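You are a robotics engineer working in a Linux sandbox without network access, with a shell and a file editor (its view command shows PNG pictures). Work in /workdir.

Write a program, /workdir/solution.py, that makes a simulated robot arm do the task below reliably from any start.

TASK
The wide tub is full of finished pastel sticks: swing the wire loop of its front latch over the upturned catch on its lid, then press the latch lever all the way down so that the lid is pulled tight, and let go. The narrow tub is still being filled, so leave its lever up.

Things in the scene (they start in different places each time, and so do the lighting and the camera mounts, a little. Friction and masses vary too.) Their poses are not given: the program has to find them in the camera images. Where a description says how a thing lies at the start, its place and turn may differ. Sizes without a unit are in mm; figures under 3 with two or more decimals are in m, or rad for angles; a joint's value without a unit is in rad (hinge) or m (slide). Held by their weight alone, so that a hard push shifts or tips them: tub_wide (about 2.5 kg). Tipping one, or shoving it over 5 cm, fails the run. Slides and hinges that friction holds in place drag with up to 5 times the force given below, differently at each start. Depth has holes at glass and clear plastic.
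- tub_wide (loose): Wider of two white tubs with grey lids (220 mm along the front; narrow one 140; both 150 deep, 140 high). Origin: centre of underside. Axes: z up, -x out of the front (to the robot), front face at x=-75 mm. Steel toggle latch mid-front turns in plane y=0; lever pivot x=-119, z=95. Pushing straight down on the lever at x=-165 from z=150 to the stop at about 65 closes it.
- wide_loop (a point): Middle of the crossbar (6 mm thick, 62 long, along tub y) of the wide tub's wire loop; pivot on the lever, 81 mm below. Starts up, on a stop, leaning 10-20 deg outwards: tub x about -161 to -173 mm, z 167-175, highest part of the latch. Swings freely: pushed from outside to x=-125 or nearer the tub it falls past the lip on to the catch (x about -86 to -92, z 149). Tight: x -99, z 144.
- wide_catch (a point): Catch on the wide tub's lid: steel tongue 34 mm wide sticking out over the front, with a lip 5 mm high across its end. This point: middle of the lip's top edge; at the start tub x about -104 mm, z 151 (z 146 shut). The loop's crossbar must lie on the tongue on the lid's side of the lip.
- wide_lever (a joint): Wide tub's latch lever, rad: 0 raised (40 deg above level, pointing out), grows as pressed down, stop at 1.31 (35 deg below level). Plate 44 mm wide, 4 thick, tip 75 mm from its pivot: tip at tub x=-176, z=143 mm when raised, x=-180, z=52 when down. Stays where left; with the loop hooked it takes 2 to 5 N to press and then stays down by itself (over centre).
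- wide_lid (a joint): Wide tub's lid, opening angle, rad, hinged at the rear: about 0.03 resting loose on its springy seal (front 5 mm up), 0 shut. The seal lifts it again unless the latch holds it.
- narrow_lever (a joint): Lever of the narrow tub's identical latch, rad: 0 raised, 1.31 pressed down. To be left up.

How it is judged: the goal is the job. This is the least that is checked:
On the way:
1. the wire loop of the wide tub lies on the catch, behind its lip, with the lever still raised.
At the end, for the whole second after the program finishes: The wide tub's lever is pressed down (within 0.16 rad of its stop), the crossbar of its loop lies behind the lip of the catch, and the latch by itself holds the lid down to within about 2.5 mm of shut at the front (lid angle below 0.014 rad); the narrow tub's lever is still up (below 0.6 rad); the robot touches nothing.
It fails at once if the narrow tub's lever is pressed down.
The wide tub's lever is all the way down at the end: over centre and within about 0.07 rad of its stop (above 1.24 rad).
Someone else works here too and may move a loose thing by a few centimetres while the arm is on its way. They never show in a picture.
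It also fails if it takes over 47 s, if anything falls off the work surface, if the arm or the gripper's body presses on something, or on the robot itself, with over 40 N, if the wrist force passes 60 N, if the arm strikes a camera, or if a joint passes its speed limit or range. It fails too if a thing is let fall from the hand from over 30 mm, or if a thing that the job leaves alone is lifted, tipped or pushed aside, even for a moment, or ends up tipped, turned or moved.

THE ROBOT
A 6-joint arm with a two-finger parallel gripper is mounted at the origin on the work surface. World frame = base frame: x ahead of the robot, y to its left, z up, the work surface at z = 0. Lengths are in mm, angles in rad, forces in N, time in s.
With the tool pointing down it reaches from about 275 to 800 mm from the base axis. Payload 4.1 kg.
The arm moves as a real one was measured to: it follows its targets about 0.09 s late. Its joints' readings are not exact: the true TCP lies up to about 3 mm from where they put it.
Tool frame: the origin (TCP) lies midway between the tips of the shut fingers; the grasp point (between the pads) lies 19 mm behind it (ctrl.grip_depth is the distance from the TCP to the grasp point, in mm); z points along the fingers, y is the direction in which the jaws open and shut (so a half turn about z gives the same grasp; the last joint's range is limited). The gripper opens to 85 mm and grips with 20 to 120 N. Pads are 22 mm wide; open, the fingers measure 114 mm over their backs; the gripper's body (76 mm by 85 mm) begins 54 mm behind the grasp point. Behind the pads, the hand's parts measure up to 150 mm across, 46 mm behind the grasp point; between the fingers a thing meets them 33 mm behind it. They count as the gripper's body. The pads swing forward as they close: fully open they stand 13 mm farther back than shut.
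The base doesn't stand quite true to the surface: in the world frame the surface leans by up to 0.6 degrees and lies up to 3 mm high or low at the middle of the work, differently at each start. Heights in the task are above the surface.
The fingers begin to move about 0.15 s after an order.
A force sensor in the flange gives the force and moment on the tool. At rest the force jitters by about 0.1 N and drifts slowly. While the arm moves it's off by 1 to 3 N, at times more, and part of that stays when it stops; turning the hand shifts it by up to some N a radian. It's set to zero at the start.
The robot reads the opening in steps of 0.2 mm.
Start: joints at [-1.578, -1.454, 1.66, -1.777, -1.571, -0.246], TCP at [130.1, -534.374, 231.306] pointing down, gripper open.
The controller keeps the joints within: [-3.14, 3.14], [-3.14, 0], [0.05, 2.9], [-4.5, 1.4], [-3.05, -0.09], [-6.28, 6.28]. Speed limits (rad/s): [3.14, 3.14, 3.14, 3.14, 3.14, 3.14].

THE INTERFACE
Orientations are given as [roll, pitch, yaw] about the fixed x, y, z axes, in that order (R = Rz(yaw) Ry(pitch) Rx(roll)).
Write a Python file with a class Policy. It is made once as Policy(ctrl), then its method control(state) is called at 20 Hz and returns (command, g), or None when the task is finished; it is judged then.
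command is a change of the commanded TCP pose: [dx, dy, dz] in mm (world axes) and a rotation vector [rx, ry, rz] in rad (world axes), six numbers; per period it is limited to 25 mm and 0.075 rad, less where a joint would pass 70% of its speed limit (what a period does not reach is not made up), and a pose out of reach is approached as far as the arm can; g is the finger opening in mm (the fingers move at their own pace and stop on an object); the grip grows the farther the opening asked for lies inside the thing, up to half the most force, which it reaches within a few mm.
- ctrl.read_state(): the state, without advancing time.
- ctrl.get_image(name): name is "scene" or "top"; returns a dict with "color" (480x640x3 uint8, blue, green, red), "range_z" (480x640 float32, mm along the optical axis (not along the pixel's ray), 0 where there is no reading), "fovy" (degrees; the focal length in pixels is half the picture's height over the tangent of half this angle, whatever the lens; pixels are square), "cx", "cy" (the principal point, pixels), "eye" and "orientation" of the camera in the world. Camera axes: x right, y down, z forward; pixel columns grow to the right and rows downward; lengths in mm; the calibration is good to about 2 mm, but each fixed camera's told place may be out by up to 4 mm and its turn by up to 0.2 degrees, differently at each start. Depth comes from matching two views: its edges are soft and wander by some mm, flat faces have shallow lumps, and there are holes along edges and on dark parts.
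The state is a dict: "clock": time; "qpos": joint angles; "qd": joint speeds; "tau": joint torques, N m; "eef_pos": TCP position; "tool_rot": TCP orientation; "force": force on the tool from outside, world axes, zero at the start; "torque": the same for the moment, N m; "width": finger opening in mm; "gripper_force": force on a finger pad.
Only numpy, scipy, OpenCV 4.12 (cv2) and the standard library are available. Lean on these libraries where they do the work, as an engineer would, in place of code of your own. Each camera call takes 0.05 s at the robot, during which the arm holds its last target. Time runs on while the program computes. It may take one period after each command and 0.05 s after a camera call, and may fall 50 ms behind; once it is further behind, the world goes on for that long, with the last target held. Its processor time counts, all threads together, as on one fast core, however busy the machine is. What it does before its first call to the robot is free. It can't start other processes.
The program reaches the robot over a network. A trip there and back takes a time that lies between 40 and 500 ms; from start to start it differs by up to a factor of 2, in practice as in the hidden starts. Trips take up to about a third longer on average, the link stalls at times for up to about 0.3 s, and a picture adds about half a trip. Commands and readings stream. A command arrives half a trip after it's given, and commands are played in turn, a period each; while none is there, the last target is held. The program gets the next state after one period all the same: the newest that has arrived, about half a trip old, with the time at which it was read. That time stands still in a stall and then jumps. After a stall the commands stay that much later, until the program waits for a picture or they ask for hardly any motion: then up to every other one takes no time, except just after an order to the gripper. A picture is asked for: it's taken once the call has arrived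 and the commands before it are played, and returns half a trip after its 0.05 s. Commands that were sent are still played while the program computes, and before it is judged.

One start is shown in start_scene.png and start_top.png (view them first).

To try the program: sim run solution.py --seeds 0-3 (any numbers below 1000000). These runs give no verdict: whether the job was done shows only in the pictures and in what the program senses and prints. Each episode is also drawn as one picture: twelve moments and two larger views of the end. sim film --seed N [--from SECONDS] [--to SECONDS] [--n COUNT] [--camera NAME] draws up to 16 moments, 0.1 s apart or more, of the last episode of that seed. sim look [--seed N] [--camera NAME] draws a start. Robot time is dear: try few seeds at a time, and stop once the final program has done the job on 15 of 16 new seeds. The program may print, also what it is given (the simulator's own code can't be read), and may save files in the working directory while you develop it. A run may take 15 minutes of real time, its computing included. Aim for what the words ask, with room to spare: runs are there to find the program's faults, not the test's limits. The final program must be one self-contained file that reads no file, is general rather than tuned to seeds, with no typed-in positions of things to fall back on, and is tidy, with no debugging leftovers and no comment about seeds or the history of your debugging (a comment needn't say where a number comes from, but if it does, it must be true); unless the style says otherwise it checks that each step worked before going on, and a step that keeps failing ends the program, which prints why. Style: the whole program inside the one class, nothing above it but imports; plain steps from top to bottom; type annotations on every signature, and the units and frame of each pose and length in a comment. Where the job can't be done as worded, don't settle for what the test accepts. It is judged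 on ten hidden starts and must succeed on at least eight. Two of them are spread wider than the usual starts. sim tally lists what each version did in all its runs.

View /workdir/start_scene.png

View /workdir/start_top.png

```bash
cd /workdir; ls -la; sim --help; sim run --help; sim look --help; sim film --help; nproc
```

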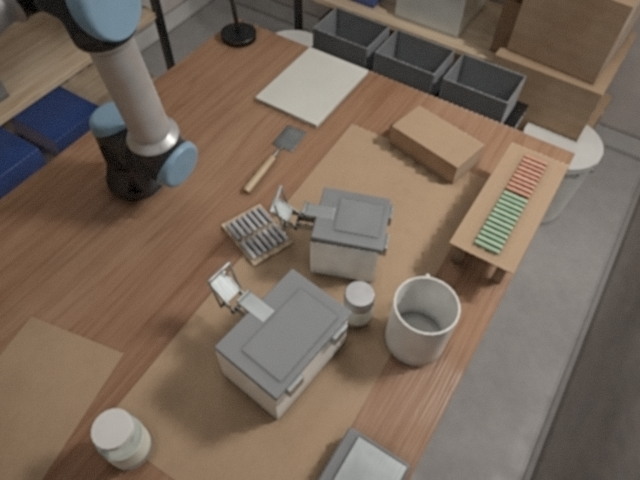

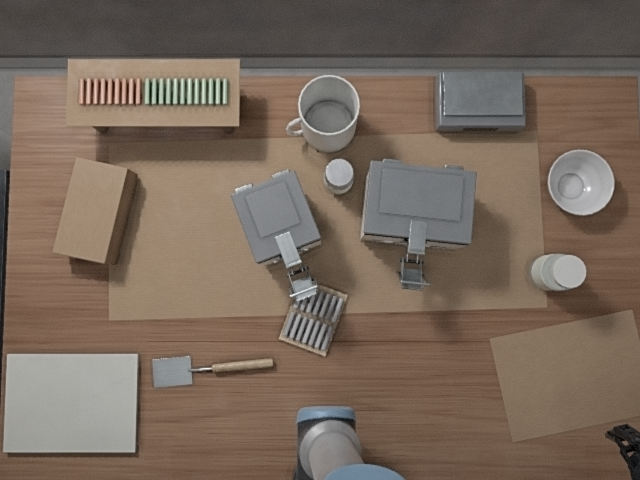

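```text
total 792
drwxr-xr-x  3 agent agent   4096 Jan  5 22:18 .
drwxr-xr-x 23 root  root    4096 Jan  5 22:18 ..
drwxr-xr-x  2 agent agent   4096 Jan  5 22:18 pics
-rw-r--r--  1 agent agent 395471 Jan  1  1970 start_scene.png
-rw-r--r--  1 agent agent 397742 Jan  1  1970 start_top.png
usage: sim [-h] {run,look,film,tally} ...

positional arguments:
  {run,look,film,tally}

options:
  -h, --help            show this help message and exit
usage: sim run [-h] [--seeds SEEDS] [--film] program

positional arguments:
  program

options:
  -h, --help     show this help message and exit
  --seeds SEEDS
  --film
usage: sim look [-h] [--seed SEED] [--camera CAMERA]

options:
  -h, --help       show this help message and exit
  --seed SEED
  --camera CAMERA
usage: sim film [-h] [--seed SEED] [--from START] [--to STOP] [--n N]
                [--camera CAMERA]

options:
  -h, --help       show this help message and exit
  --seed SEED
  --from START
  --to STOP
  --n N
  --camera CAMERA
4
```

```bash
cd /workdir; mkdir -p data; cat > probe.py <<'E'
import numpy as np, pickle, time, os
class Policy:
    def __init__(s, ctrl):
        s.c=ctrl
    def control(s, st):
        out={'st':st,'im':[]}
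        for n in ['top','scene','top','scene']:
            im=s.c.get_image(n); out['im'].append(im)
            print(n, s.c.read_state()['clock'], {k:v for k,v in im.items() if k not in('color','range_z')})
        print(st, s.c.grip_depth, [a for a in dir(s.c) if not a.startswith('_')])
        tag='%.3f'%out['im'][0]['eye'][0]
        print('tag',tag)
        pickle.dump(out,open('data/p_%s.pkl'%tag,'wb'))
        return None
E
sim run probe.py --seeds 0-5; ls data pics
```

```text
seed 0: ran (2.19 s)
  peaks (forces smoothed over 0.04 s; joint_speed as a share of its limit): {'wrist_N': 0.02, 'joint_speed': 0.0}
  printed:
    top 0.1667 {'fovy': 47.58563782212093, 'cx': 323.3926477609098, 'cy': 245.68527112406312, 'eye': array([ 437.27378632,    5.31680771, 1264.84826184]), 'orientation': array([-3.04484668,  0.00336015, -1.57672031])}
    scene 0.3833 {'fovy': 48.0158439157945, 'cx': 314.82956640271544, 'cy': 239.0064133007922, 'eye': array([ 894.6617794 , -564.92651993, 1091.24301564]), 'orientation': array([-2.52537374, -0.00291702,  0.55184705])}
    top 0.6 {'fovy': 47.58563782212093, 'cx': 323.3926477609098, 'cy': 245.68527112406312, 'eye': array([ 437.27378632,    5.31680771, 1264.84826184]), 'orientation': array([-3.04484668,  0.00336015, -1.57672031])}
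    scene 0.8333 {'fovy': 48.0158439157945, 'cx': 314.82956640271544, 'cy': 239.0064133007922, 'eye': array([ 894.6617794 , -564.92651993, 1091.24301564]), 'orientation': array([-2.52537374, -0.00291702,  0.55184705])}
    {'clock': 0.0, 'qpos': array([-1.57812 , -1.453512,  1.660032, -1.777296, -1.5708  , -0.246132]), 'qd': array([ 1.25182837e-03, -2.75583636e-04, -1.43584487e-03, -1.34029612e-03,
           -1.05620511e-03, -9.40135093e-05]), 'tau': array([-7.39805567e-02, -2.77125859e+01, -2.26964598e+01, -2.52654369e+00,
           -3.18775555e-03,  2.05170681e-03]), 'eef_pos': array([ 130.08901724, -534.36330405,  231.29665076]), 'tool_rot': array([-3.14159126e+00,  2.06091810e-05, -1.33198800e+00]), 'force': array([0., 0., 0.]), 'torque': array([-7.81701398e-05, -1.09987884e-03,  6.65328149e-04]), 'gripper_force': 0.0, 'width': 85.34} 18.700000000000003 ['MotionError', 'get_image', 'grip_depth', 'read_state']
    tag 437.274
seed 1: ran (2.05 s)
  peaks (forces smoothed over 0.04 s; joint_speed as a share of its limit): {'wrist_N': 0.03, 'joint_speed': 0.0}
  printed:
    top 0.1333 {'fovy': 47.58563782212093, 'cx': 323.3926477609098, 'cy': 245.68527112406312, 'eye': array([ 432.66996809,   22.87936058, 1285.68047489]), 'orientation': array([-3.04360167e+00,  8.32868136e-04, -1.59096787e+00])}
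    scene 0.3083 {'fovy': 48.0158439157945, 'cx': 314.82956640271544, 'cy': 239.0064133007922, 'eye': array([ 905.12133035, -580.26502225, 1052.63185454]), 'orientation': array([-2.49008439e+00,  1.87297083e-03,  5.38232124e-01])}
    top 0.5083 {'fovy': 47.58563782212093, 'cx': 323.3926477609098, 'cy': 245.68527112406312, 'eye': array([ 432.66996809,   22.87936058, 1285.68047489]), 'orientation': array([-3.04360167e+00,  8.32868136e-04, -1.59096787e+00])}
    scene 0.6917 {'fovy': 48.0158439157945, 'cx': 314.82956640271544, 'cy': 239.0064133007922, 'eye': array([ 905.12133035, -580.26502225, 1052.63185454]), 'orientation': array([-2.49008439e+00,  1.87297083e-03,  5.38232124e-01])}
    {'clock': 0.0, 'qpos': array([-1.578096, -1.453488,  1.660008, -1.777308, -1.5708  , -0.246096]), 'qd': array([-0.00029574,  0.00039295, -0.0015406 , -0.00026445,  0.00159065,
            0.00162417]), 'tau': array([ 2.52956155e-01, -2.79592151e+01, -2.26567817e+01, -2.51557685e+00,
            1.56634367e-02,  4.90765924e-03]), 'eef_pos': array([ 130.10174403, -534.37359213,  231.29665703]), 'tool_rot': array([ 3.14159112e+00,  8.97078027e-06, -1.33200000e+00]), 'force': array([0., 0., 0.]), 'torque': array([0.01274822, 0.00849832, 0.00480367]), 'gripper_force': 0.0, 'width': 85.34} 18.700000000000003 ['MotionError', 'get_image', 'grip_depth', 'read_state']
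    tag 432.670
seed 2: ran (2.04 s)
  peaks (forces smoothed over 0.04 s; joint_speed as a share of its limit): {'wrist_N': 0.02, 'joint_speed': 0.0}
  printed:
    top 0.225 {'fovy': 47.58563782212093, 'cx': 323.3926477609098, 'cy': 245.68527112406312, 'eye': array([ 429.43358222,   31.15301563, 1287.25458193]), 'orientation': array([-3.03915643, -0.01973822, -1.55594496])}
    scene 0.3917 {'fovy': 48.0158439157945, 'cx': 314.82956640271544, 'cy': 239.0064133007922, 'eye': array([ 912.51915463, -561.77550721, 1075.66180142]), 'orientation': array([-2.5296063 ,  0.00928876,  0.55174194])}
    top 0.5583 {'fovy': 47.58563782212093, 'cx': 323.3926477609098, 'cy': 245.68527112406312, 'eye': array([ 429.43358222,   31.15301563, 1287.25458193]), 'orientation': array([-3.03915643, -0.01973822, -1.55594496])}
    scene 0.7083 {'fovy': 48.0158439157945, 'cx': 314.82956640271544, 'cy': 239.0064133007922, 'eye': array([ 912.51915463, -561.77550721, 1075.66180142]), 'orientation': array([-2.5296063 ,  0.00928876,  0.55174194])}
    {'clock': 0.0, 'qpos': array([-1.578072, -1.453488,  1.66002 , -1.777296, -1.570812, -0.246072]), 'qd': array([-0.00061585, -0.00067407,  0.00121247,  0.00023691,  0.00133277,
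           -0.0013185 ]), 'tau': array([-1.49833334e-01, -2.76704649e+01, -2.27043632e+01, -2.52889058e+00,
           -5.83553931e-03, -3.71941182e-03]), 'eef_pos': array([ 130.111343  , -534.36291961,  231.28965316]), 'tool_rot': array([ 3.14158533e+00,  3.51709395e-05, -1.33200000e+00]), 'force': array([0., 0., 0.]), 'torque': array([-0.0001957 ,  0.00185204,  0.00139661]), 'gripper_force': 0.0, 'width': 85.34} 18.700000000000003 ['MotionError', 'get_image', 'grip_depth', 'read_state']
    tag 429.434
seed 3: ran (1.97 s)
  peaks (forces smoothed over 0.04 s; joint_speed as a share of its limit): {'wrist_N': 0.02, 'joint_speed': 0.0}
  printed:
    top 0.1333 {'fovy': 47.58563782212093, 'cx': 323.3926477609098, 'cy': 245.68527112406312, 'eye': array([ 432.18156311,   19.4572018 , 1285.90094387]), 'orientation': array([-3.05981528,  0.01214926, -1.54738223])}
    scene 0.3083 {'fovy': 48.0158439157945, 'cx': 314.82956640271544, 'cy': 239.0064133007922, 'eye': array([ 902.26544511, -573.30121981, 1080.33003867]), 'orientation': array([-2.52951308, -0.00670967,  0.55735448])}
    top 0.475 {'fovy': 47.58563782212093, 'cx': 323.3926477609098, 'cy': 245.68527112406312, 'eye': array([ 432.18156311,   19.4572018 , 1285.90094387]), 'orientation': array([-3.05981528,  0.01214926, -1.54738223])}
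    scene 0.6333 {'fovy': 48.0158439157945, 'cx': 314.82956640271544, 'cy': 239.0064133007922, 'eye': array([ 902.26544511, -573.30121981, 1080.33003867]), 'orientation': array([-2.52951308, -0.00670967,  0.55735448])}
    {'clock': 0.0, 'qpos': array([-1.578096, -1.453488,  1.659996, -1.777296, -1.570776, -0.246096]), 'qd': array([-0.00102661,  0.00085694, -0.00053152,  0.00189629, -0.00068749,
           -0.00107037]), 'tau': array([-3.19180023e-01, -2.78315451e+01, -2.26818749e+01, -2.51643761e+00,
           -1.67297424e-02, -7.32853191e-04]), 'eef_pos': array([ 130.10829842, -534.37460456,  231.30126113]), 'tool_rot': array([-3.14157091e+00,  3.12391349e-06, -1.33200000e+00]), 'force': array([0., 0., 0.]), 'torque': array([-0.01003597,  0.00157191,  0.00765067]), 'gripper_force': 0.0, 'width': 85.34} 18.700000000000003 ['MotionError', 'get_image', 'grip_depth', 'read_state']
    tag 432.182
seed 4: ran (2.11 s)
  peaks (forces smoothed over 0.04 s; joint_speed as a share of its limit): {'wrist_N': 0.02, 'joint_speed': 0.0}
  printed:
    top 0.15 {'fovy': 47.58563782212093, 'cx': 323.3926477609098, 'cy': 245.68527112406312, 'eye': array([ 430.2573048 ,   11.64037455, 1292.81147725]), 'orientation': array([-3.03785868,  0.01256453, -1.55754786])}
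    scene 0.3667 {'fovy': 48.0158439157945, 'cx': 314.82956640271544, 'cy': 239.0064133007922, 'eye': array([ 917.12067529, -542.59653309, 1080.47129255]), 'orientation': array([-2.50644523,  0.01323532,  0.57354718])}
    top 0.5417 {'fovy': 47.58563782212093, 'cx': 323.3926477609098, 'cy': 245.68527112406312, 'eye': array([ 430.2573048 ,   11.64037455, 1292.81147725]), 'orientation': array([-3.03785868,  0.01256453, -1.55754786])}
    scene 0.7667 {'fovy': 48.0158439157945, 'cx': 314.82956640271544, 'cy': 239.0064133007922, 'eye': array([ 917.12067529, -542.59653309, 1080.47129255]), 'orientation': array([-2.50644523,  0.01323532,  0.57354718])}
    {'clock': 0.0, 'qpos': array([-1.578096, -1.453488,  1.660008, -1.777284, -1.570788, -0.246096]), 'qd': array([ 0.00014924,  0.00015517, -0.00106447, -0.00028466, -0.00141365,
            0.00071774]), 'tau': array([ 2.02553483e-01, -2.80144841e+01, -2.26541052e+01, -2.51236600e+00,
            1.79053605e-03, -2.77407216e-03]), 'eef_pos': array([ 130.10507264, -534.36705461,  231.29425717]), 'tool_rot': array([-3.14157670e+00,  2.93242485e-05, -1.33200000e+00]), 'force': array([0., 0., 0.]), 'torque': array([ 0.0017803 , -0.00332976,  0.01558163]), 'gripper_force': 0.0, 'width': 85.34} 18.700000000000003 ['MotionError', 'get_image', 'grip_depth', 'read_state']
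    tag 430.257
seed 5: ran (2.29 s)
  peaks (forces smoothed over 0.04 s; joint_speed as a share of its limit): {'wrist_N': 0.03, 'joint_speed': 0.0}
  printed:
    top 0.1167 {'fovy': 47.58563782212093, 'cx': 323.3926477609098, 'cy': 245.68527112406312, 'eye': array([ 431.17391664,   23.70762662, 1275.43893185]), 'orientation': array([-3.04995703, -0.00868635, -1.58562855])}
    scene 0.5167 {'fovy': 48.0158439157945, 'cx': 314.82956640271544, 'cy': 239.0064133007922, 'eye': array([ 900.04391342, -581.55476981, 1072.50191883]), 'orientation': array([-2.51112478, -0.0158654 ,  0.54490699])}
    top 0.7167 {'fovy': 47.58563782212093, 'cx': 323.3926477609098, 'cy': 245.68527112406312, 'eye': array([ 431.17391664,   23.70762662, 1275.43893185]), 'orientation': array([-3.04995703, -0.00868635, -1.58562855])}
    scene 0.9333 {'fovy': 48.0158439157945, 'cx': 314.82956640271544, 'cy': 239.0064133007922, 'eye': array([ 900.04391342, -581.55476981, 1072.50191883]), 'orientation': array([-2.51112478, -0.0158654 ,  0.54490699])}
    {'clock': 0.0, 'qpos': array([-1.578084, -1.453512,  1.660008, -1.77732 , -1.570788, -0.24612 ]), 'qd': array([ 0.00062808,  0.0018989 , -0.00105735, -0.0018812 , -0.00010393,
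           -0.00019872]), 'tau': array([-1.22660258e-01, -2.76195699e+01, -2.27205817e+01, -2.52702045e+00,
           -8.73347225e-03,  2.42128296e-03]), 'eef_pos': array([ 130.11142525, -534.37369624,  231.31065892]), 'tool_rot': array([-3.14159132e+00, -2.88680376e-05, -1.33196400e+00]), 'force': array([0., 0., 0.]), 'torque': array([-0.01499562, -0.00527413, -0.00127934]), 'gripper_force': 0.0, 'width': 85.34} 18.700000000000003 ['MotionError', 'get_image', 'grip_depth', 'read_state']
    tag 431.174
6 run
data:
p_429.434.pkl
p_430.257.pkl
p_431.174.pkl
p_432.182.pkl
p_432.670.pkl
p_437.274.pkl

pics:
```

```bash
cd /workdir; i=0; for t in 437.274 432.670 429.434 432.182 430.257 431.174; do mv data/p_$t.pkl data/s$i.pkl; i=$((i+1)); done
cat > util.py <<'E'
import numpy as np,cv2,pickle
from scipy.spatial.transform import Rotation as R
def load(i): return pickle.load(open(f'data/s{i}.pkl','rb'))['im']
def cloud(im):
    f=240/np.tan(np.radians(im['fovy'])/2); v,u=np.mgrid[:480,:640]; z=im['range_z']
    p=np.stack([(u-im['cx'])/f*z,(v-im['cy'])/f*z,z],-1)
    P=p@R.from_euler('xyz',im['orientation']).as_matrix().T+im['eye']; P[z==0]=np.nan
    return P
def hm(P,lo=-10,hi=200):
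    z=P[...,2]; c=cv2.applyColorMap(np.clip(np.nan_to_num((z-lo)/(hi-lo)*255),0,255).astype('u1'),cv2.COLORMAP_TURBO); c[np.isnan(z)]=0; return c
E
python -c "
from util import *
rows=[]
for i in range(6):
    m=load(i); rows.append(np.hstack([m[0]['color'],hm(cloud(m[0])),m[1]['color']]))
cv2.imwrite('a.png',np.vstack(rows[:3]));cv2.imwrite('b.png',np.vstack(rows[3:]))
m=load(0)
up=lambda a:cv2.resize(a,None,fx=4,fy=4,interpolation=cv2.INTER_CUBIC)
cv2.imwrite('c.png',np.vstack([np.hstack([up(x[145:305,340:500]) for x in (m[0]['color'],hm(cloud(m[0]),80,180),hm(cloud(m[2]),80,180))]),np.hstack([up(x[255:415,195:355]) for x in (m[1]['color'],hm(cloud(m[1]),80,180),hm(cloud(m[3]),80,180))])]))
"
```

View /workdir/a.png

View /workdir/b.png

View /workdir/c.png

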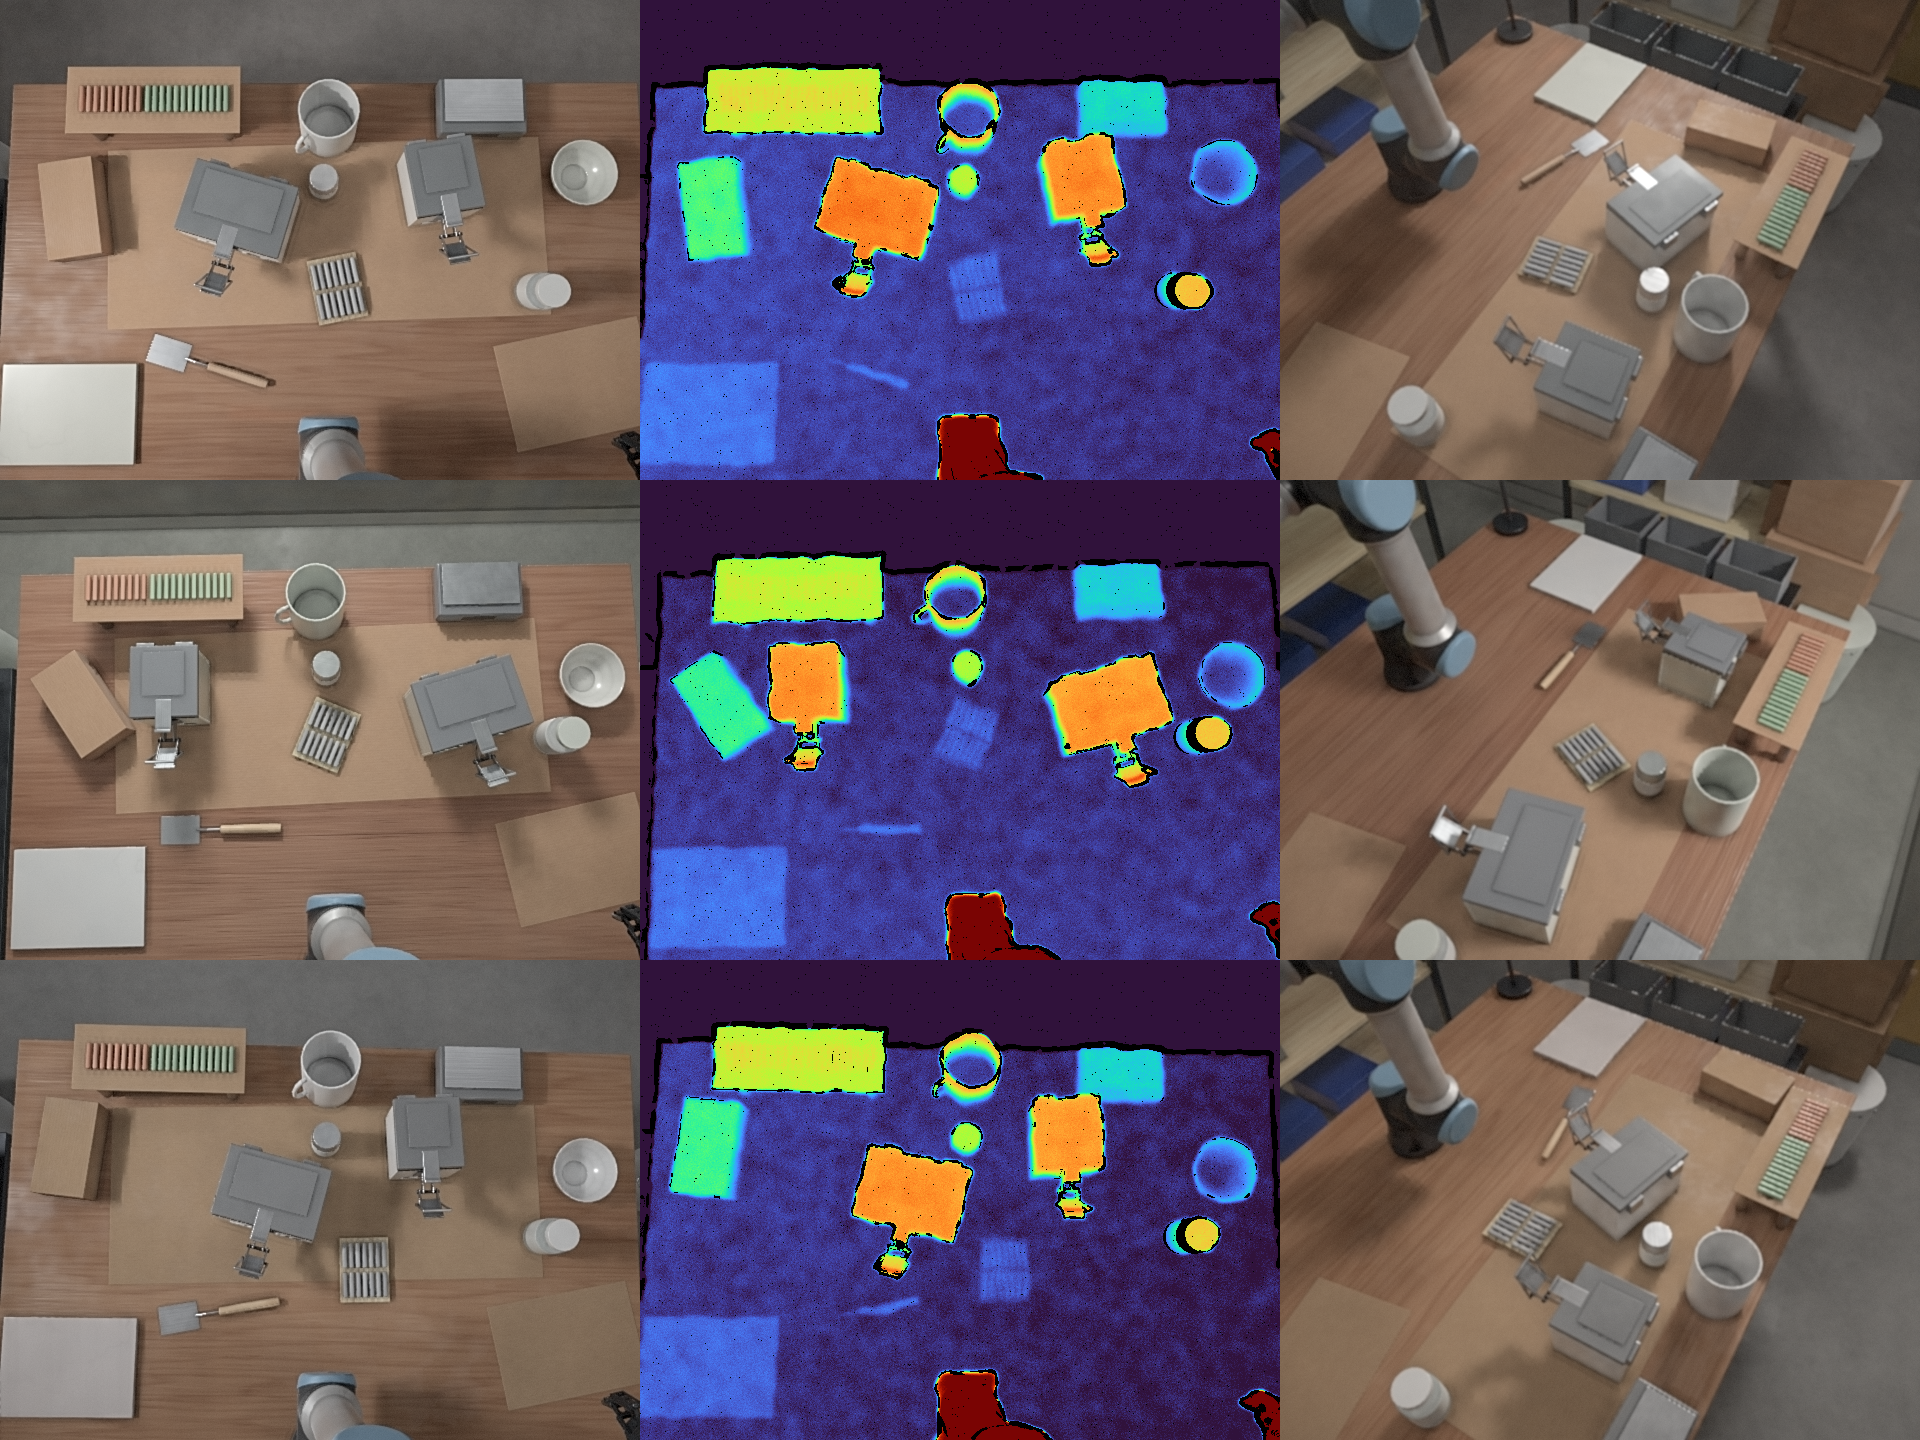

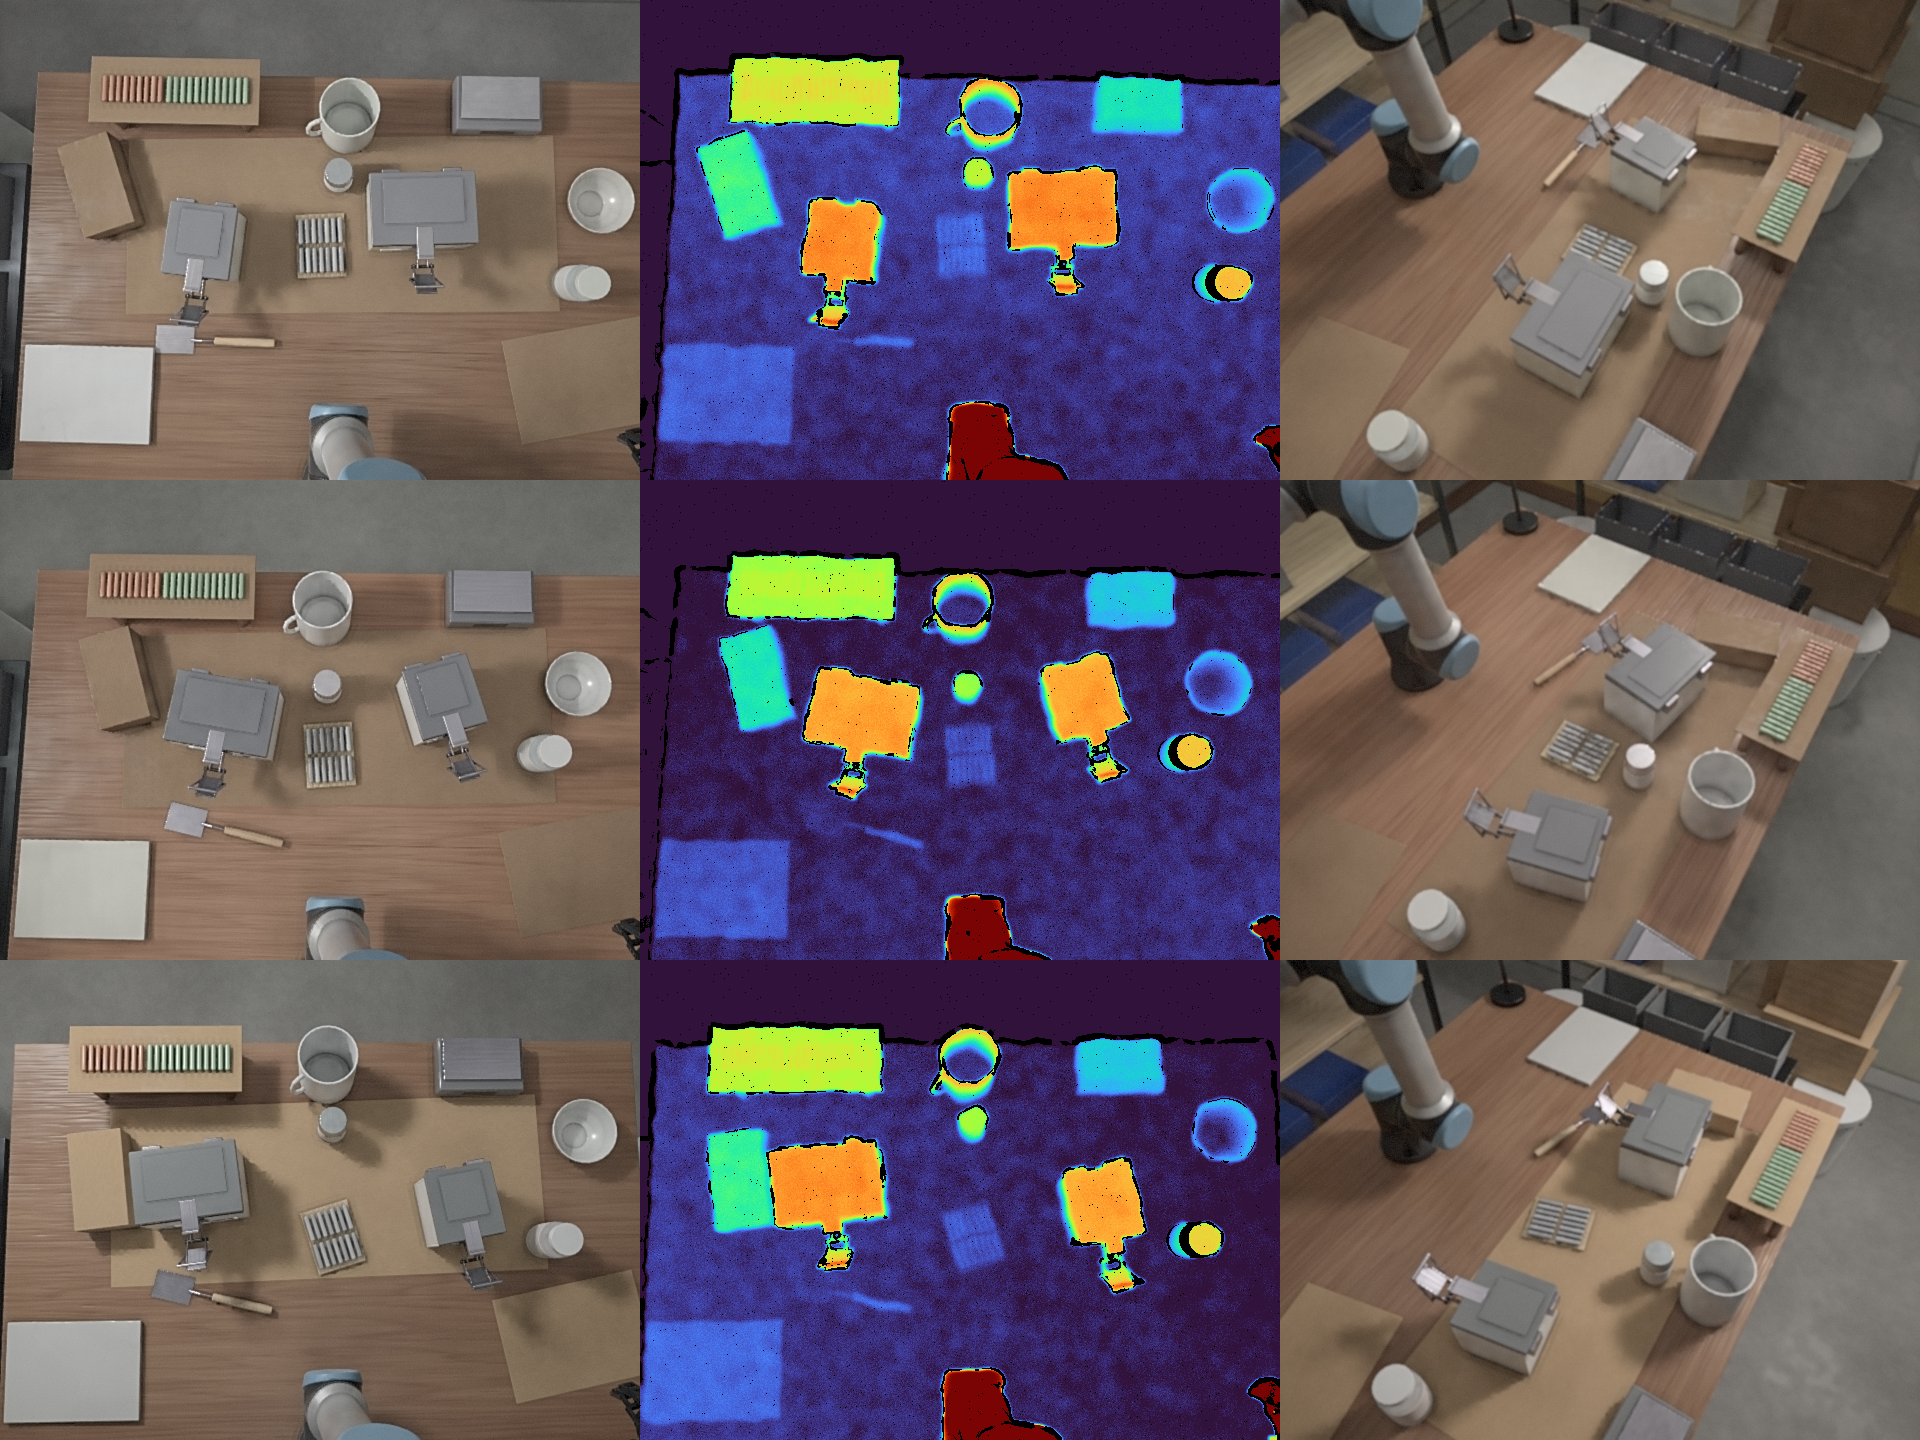

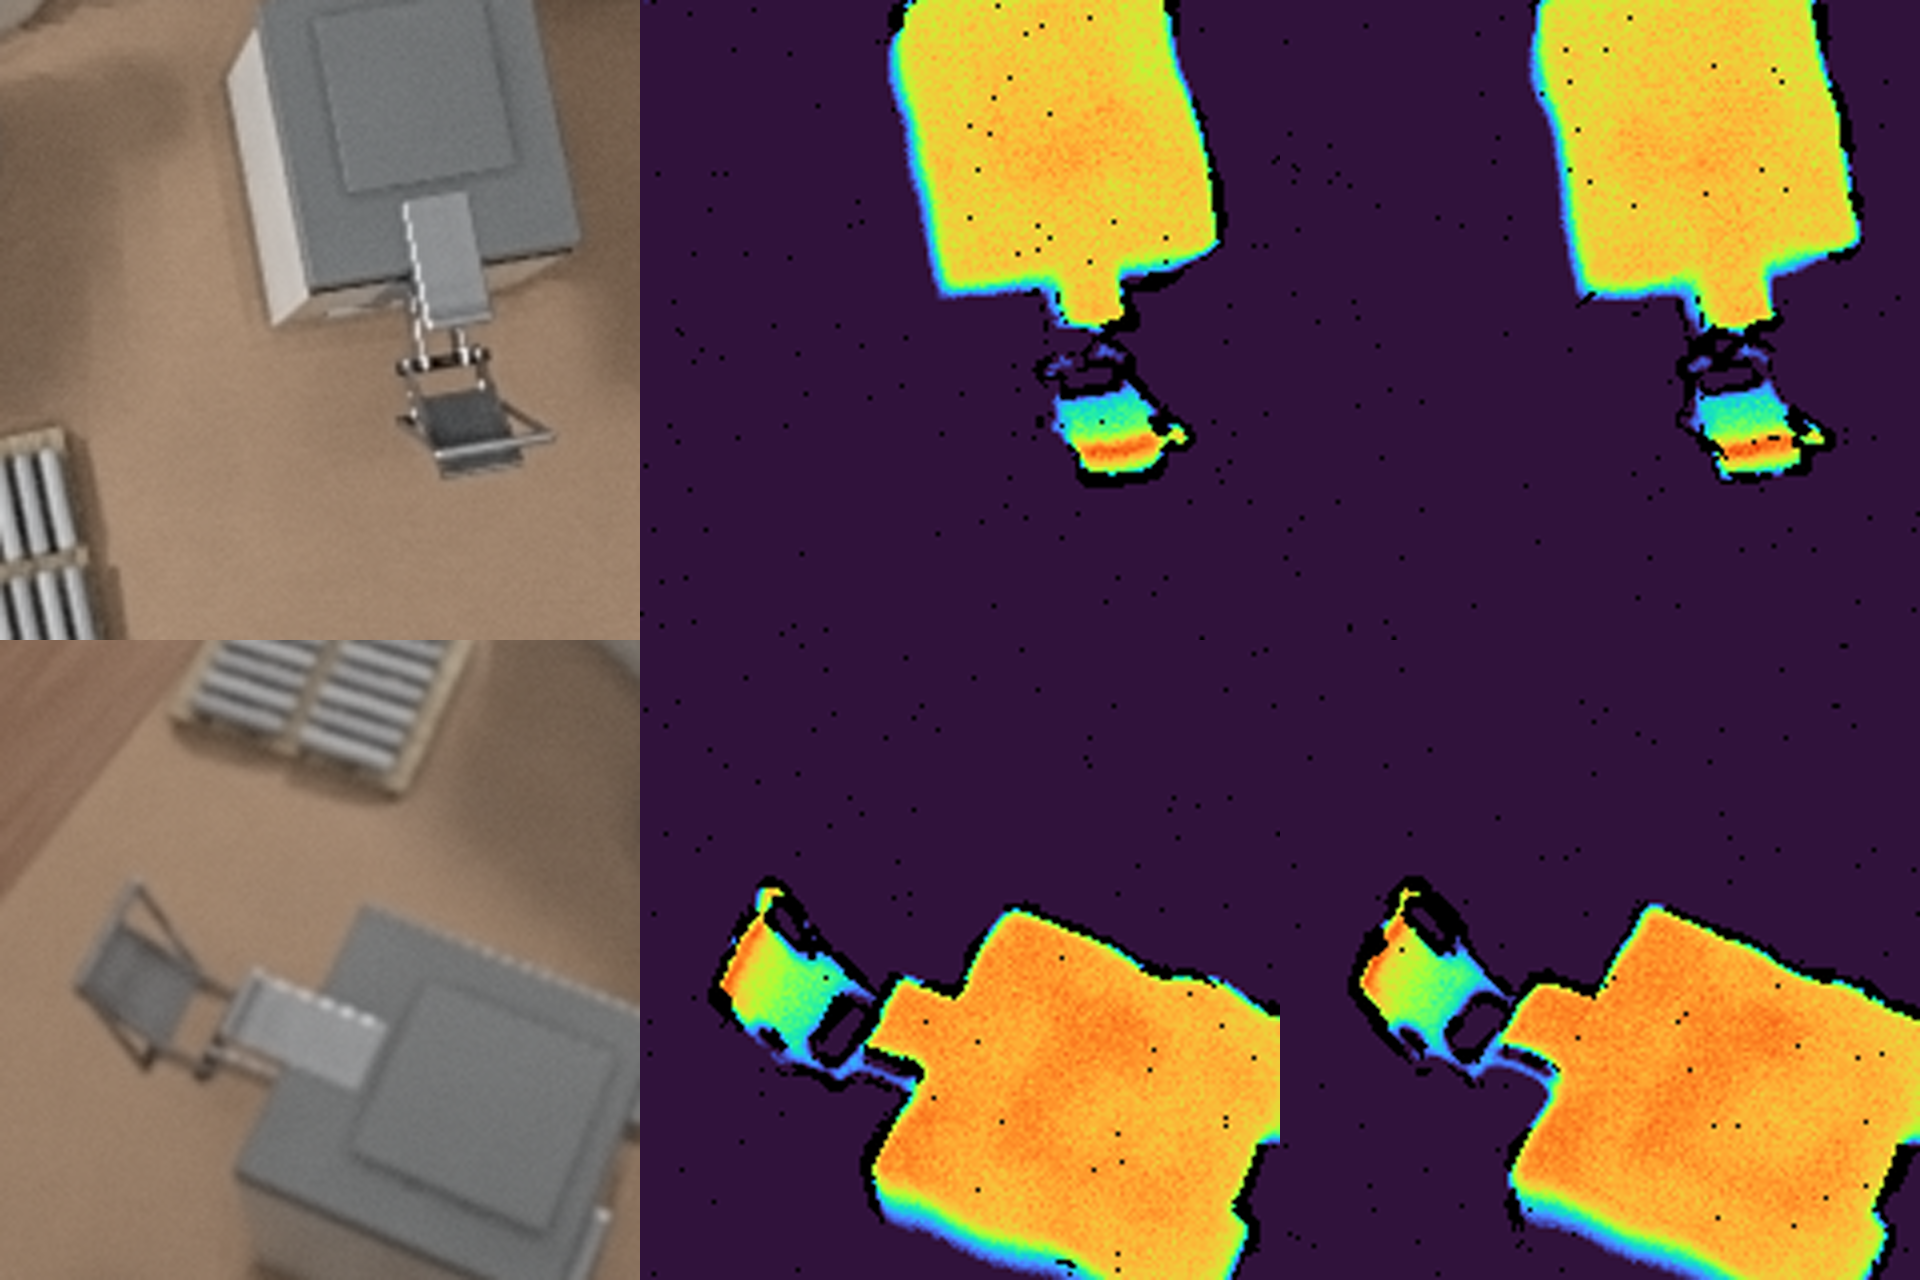

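```bash
cd /workdir; cat > fit.py <<'E'
from util import *
from scipy.optimize import least_squares
import time
def sd_box(p,c,h):
    d=np.abs(p-c)-h
    return np.linalg.norm(np.maximum(d,0),axis=1)+np.minimum(d.max(1),0)
def rot(a): return np.array([[np.cos(a),-np.sin(a)],[np.sin(a),np.cos(a)]])
def find(im):
    P=cloud(im); z=P[...,2]
    m=((z>128)&(z<165)).astype('u1')
    m=cv2.morphologyEx(m,cv2.MORPH_CLOSE,np.ones((3,3)))
    core=cv2.morphologyEx(m,cv2.MORPH_OPEN,cv2.getStructuringElement(cv2.MORPH_ELLIPSE,(27,27)))
    out=[]
    for c in cv2.findContours(core,cv2.RETR_EXTERNAL,cv2.CHAIN_APPROX_NONE)[0]:
        e=P[c[:,0,1],c[:,0,0]]; e=e[(e[:,2]>128)][:,:2]
        (x,y),(a,b),t=cv2.minAreaRect(e.astype('f4'))
        if a>b: a,b,t=b,a,t+90
        t=np.radians((t+90)%180-90)
        if not(200<b<250 and 135<a<185): print('  rej',round(a),round(b));continue
        r=least_squares(lambda q:sd_box((e-q[:2])@rot(q[2]),0,q[3:]),[x,y,t,75,110],loss='soft_l1',f_scale=2)
        q=r.x
        L=(P[...,:2]-q[:2])@rot(q[2])
        k=(abs(L[...,0])<62)&(abs(L[...,1])<95)
        co=np.linalg.lstsq(np.c_[L[k],np.ones(k.sum())],z[k],rcond=None)[0]
        k=(np.hypot(L[...,0],L[...,1])<330)&(abs(z)<12)
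        A=np.c_[L[k],np.ones(k.sum())]
        tb=least_squares(lambda w:A[::7]@w-z[k][::7],[0,0,0],loss='cauchy',f_scale=1.5).x
        print('  ',np.round(q[:2],1),round(np.degrees(q[2]),1),np.round(q[3:],1),'lid',np.round(co,3),'table',np.round(tb,3), round(co[2]-tb[2],1))
        out.append((q,co[2]))
    return out[0]
def rect(im,q,z,arr,s=2):
    f=240/np.tan(np.radians(im['fovy'])/2)
    X,Y=np.meshgrid(np.arange(100,-200,-1/s),np.arange(130,-130,-1/s),indexing='ij')
    W=np.dstack([np.dstack([X,Y])@rot(q[2]).T+q[:2],z-0.03*X])
    c=(W-im['eye'])@R.from_euler('xyz',im['orientation']).as_matrix()
    o=cv2.remap(arr,(c[...,0]/c[...,2]*f+im['cx']).astype('f4'),(c[...,1]/c[...,2]*f+im['cy']).astype('f4'),cv2.INTER_CUBIC)
    px=lambda x,y:(int((130-y)*s),int((100-x)*s))
    cv2.rectangle(o,px(75,110),px(-75,-110),(0,255,0));cv2.rectangle(o,px(-75,17),px(-105,-17),(0,0,255))
    return o
if __name__=='__main__':
    np.set_printoptions(suppress=True)
    cols=[]
    for i in range(6):
        print(i); col=[]
        for im in load(i)[:2]:
            q,z=find(im); col.append(rect(im,q,z,im['color']))
        cols.append(np.hstack(col))
    cv2.imwrite('a.png',np.vstack([np.hstack(cols[i:i+2]) for i in (0,2,4)]))
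E
python fit.py
```

View /workdir/a.png

```text
0
   [627.5 189.3] -15.3 [ 75.7 110.2] lid [ -0.018   0.014 147.978] table [-0.002  0.005  3.64 ] 144.3
  rej 147 168
  rej 61 71
  rej 154 168
   [621.7 186.9] -17.5 [ 77.7 111.3] lid [  0.008  -0.007 153.367] table [-0.003  0.002  9.576] 143.8
1
   [ 588.6 -293.5] 15.5 [ 74.5 109.5] lid [ -0.025   0.009 141.304] table [-0.008  0.005 -2.582] 143.9
  rej 146 170
   [ 593.3 -302.8] 15.9 [ 75.  110.2] lid [ -0.017   0.011 141.027] table [-0.006  0.001 -2.8  ] 143.8
  rej 152 161
2
   [575.6 122.1] -12.4 [ 74.3 107.1] lid [ -0.011   0.003 142.677] table [ 0.003  0.008 -1.086] 143.8
  rej 149 163
  rej 147 162
   [569.9 122.9] -13.4 [ 76.5 110.8] lid [ -0.015   0.015 141.738] table [-0.001  0.007 -1.916] 143.7
3
  rej 149 171
   [ 611.6 -173.3] 3.1 [ 75.6 108.5] lid [ -0.002   0.006 145.294] table [0.011 0.    2.341] 143.0
   [ 612.3 -175.6] 2.7 [ 75.9 109.8] lid [ -0.005   0.007 140.673] table [ 0.01   0.001 -2.877] 143.6
  rej 149 157
4
   [576.  247.4] -10.3 [ 72.8 107.2] lid [ -0.025  -0.011 138.069] table [-0.005 -0.004 -6.054] 144.1
  rej 142 164
  rej 63 64
  rej 150 171
   [572.5 247.8] -8.7 [ 78.  113.5] lid [ -0.019  -0.001 149.615] table [-0.009 -0.004  6.147] 143.5
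  rej 39 74
5
  rej 144 159
   [590.1 301.3] 5.5 [ 76.3 110. ] lid [ -0.008   0.005 142.947] table [ 0.     0.007 -0.886] 143.8
  rej 143 165
   [588.9 299. ] 6.4 [ 76.6 112. ] lid [ -0.014   0.017 144.918] table [-0.003  0.008  1.187] 143.7
```

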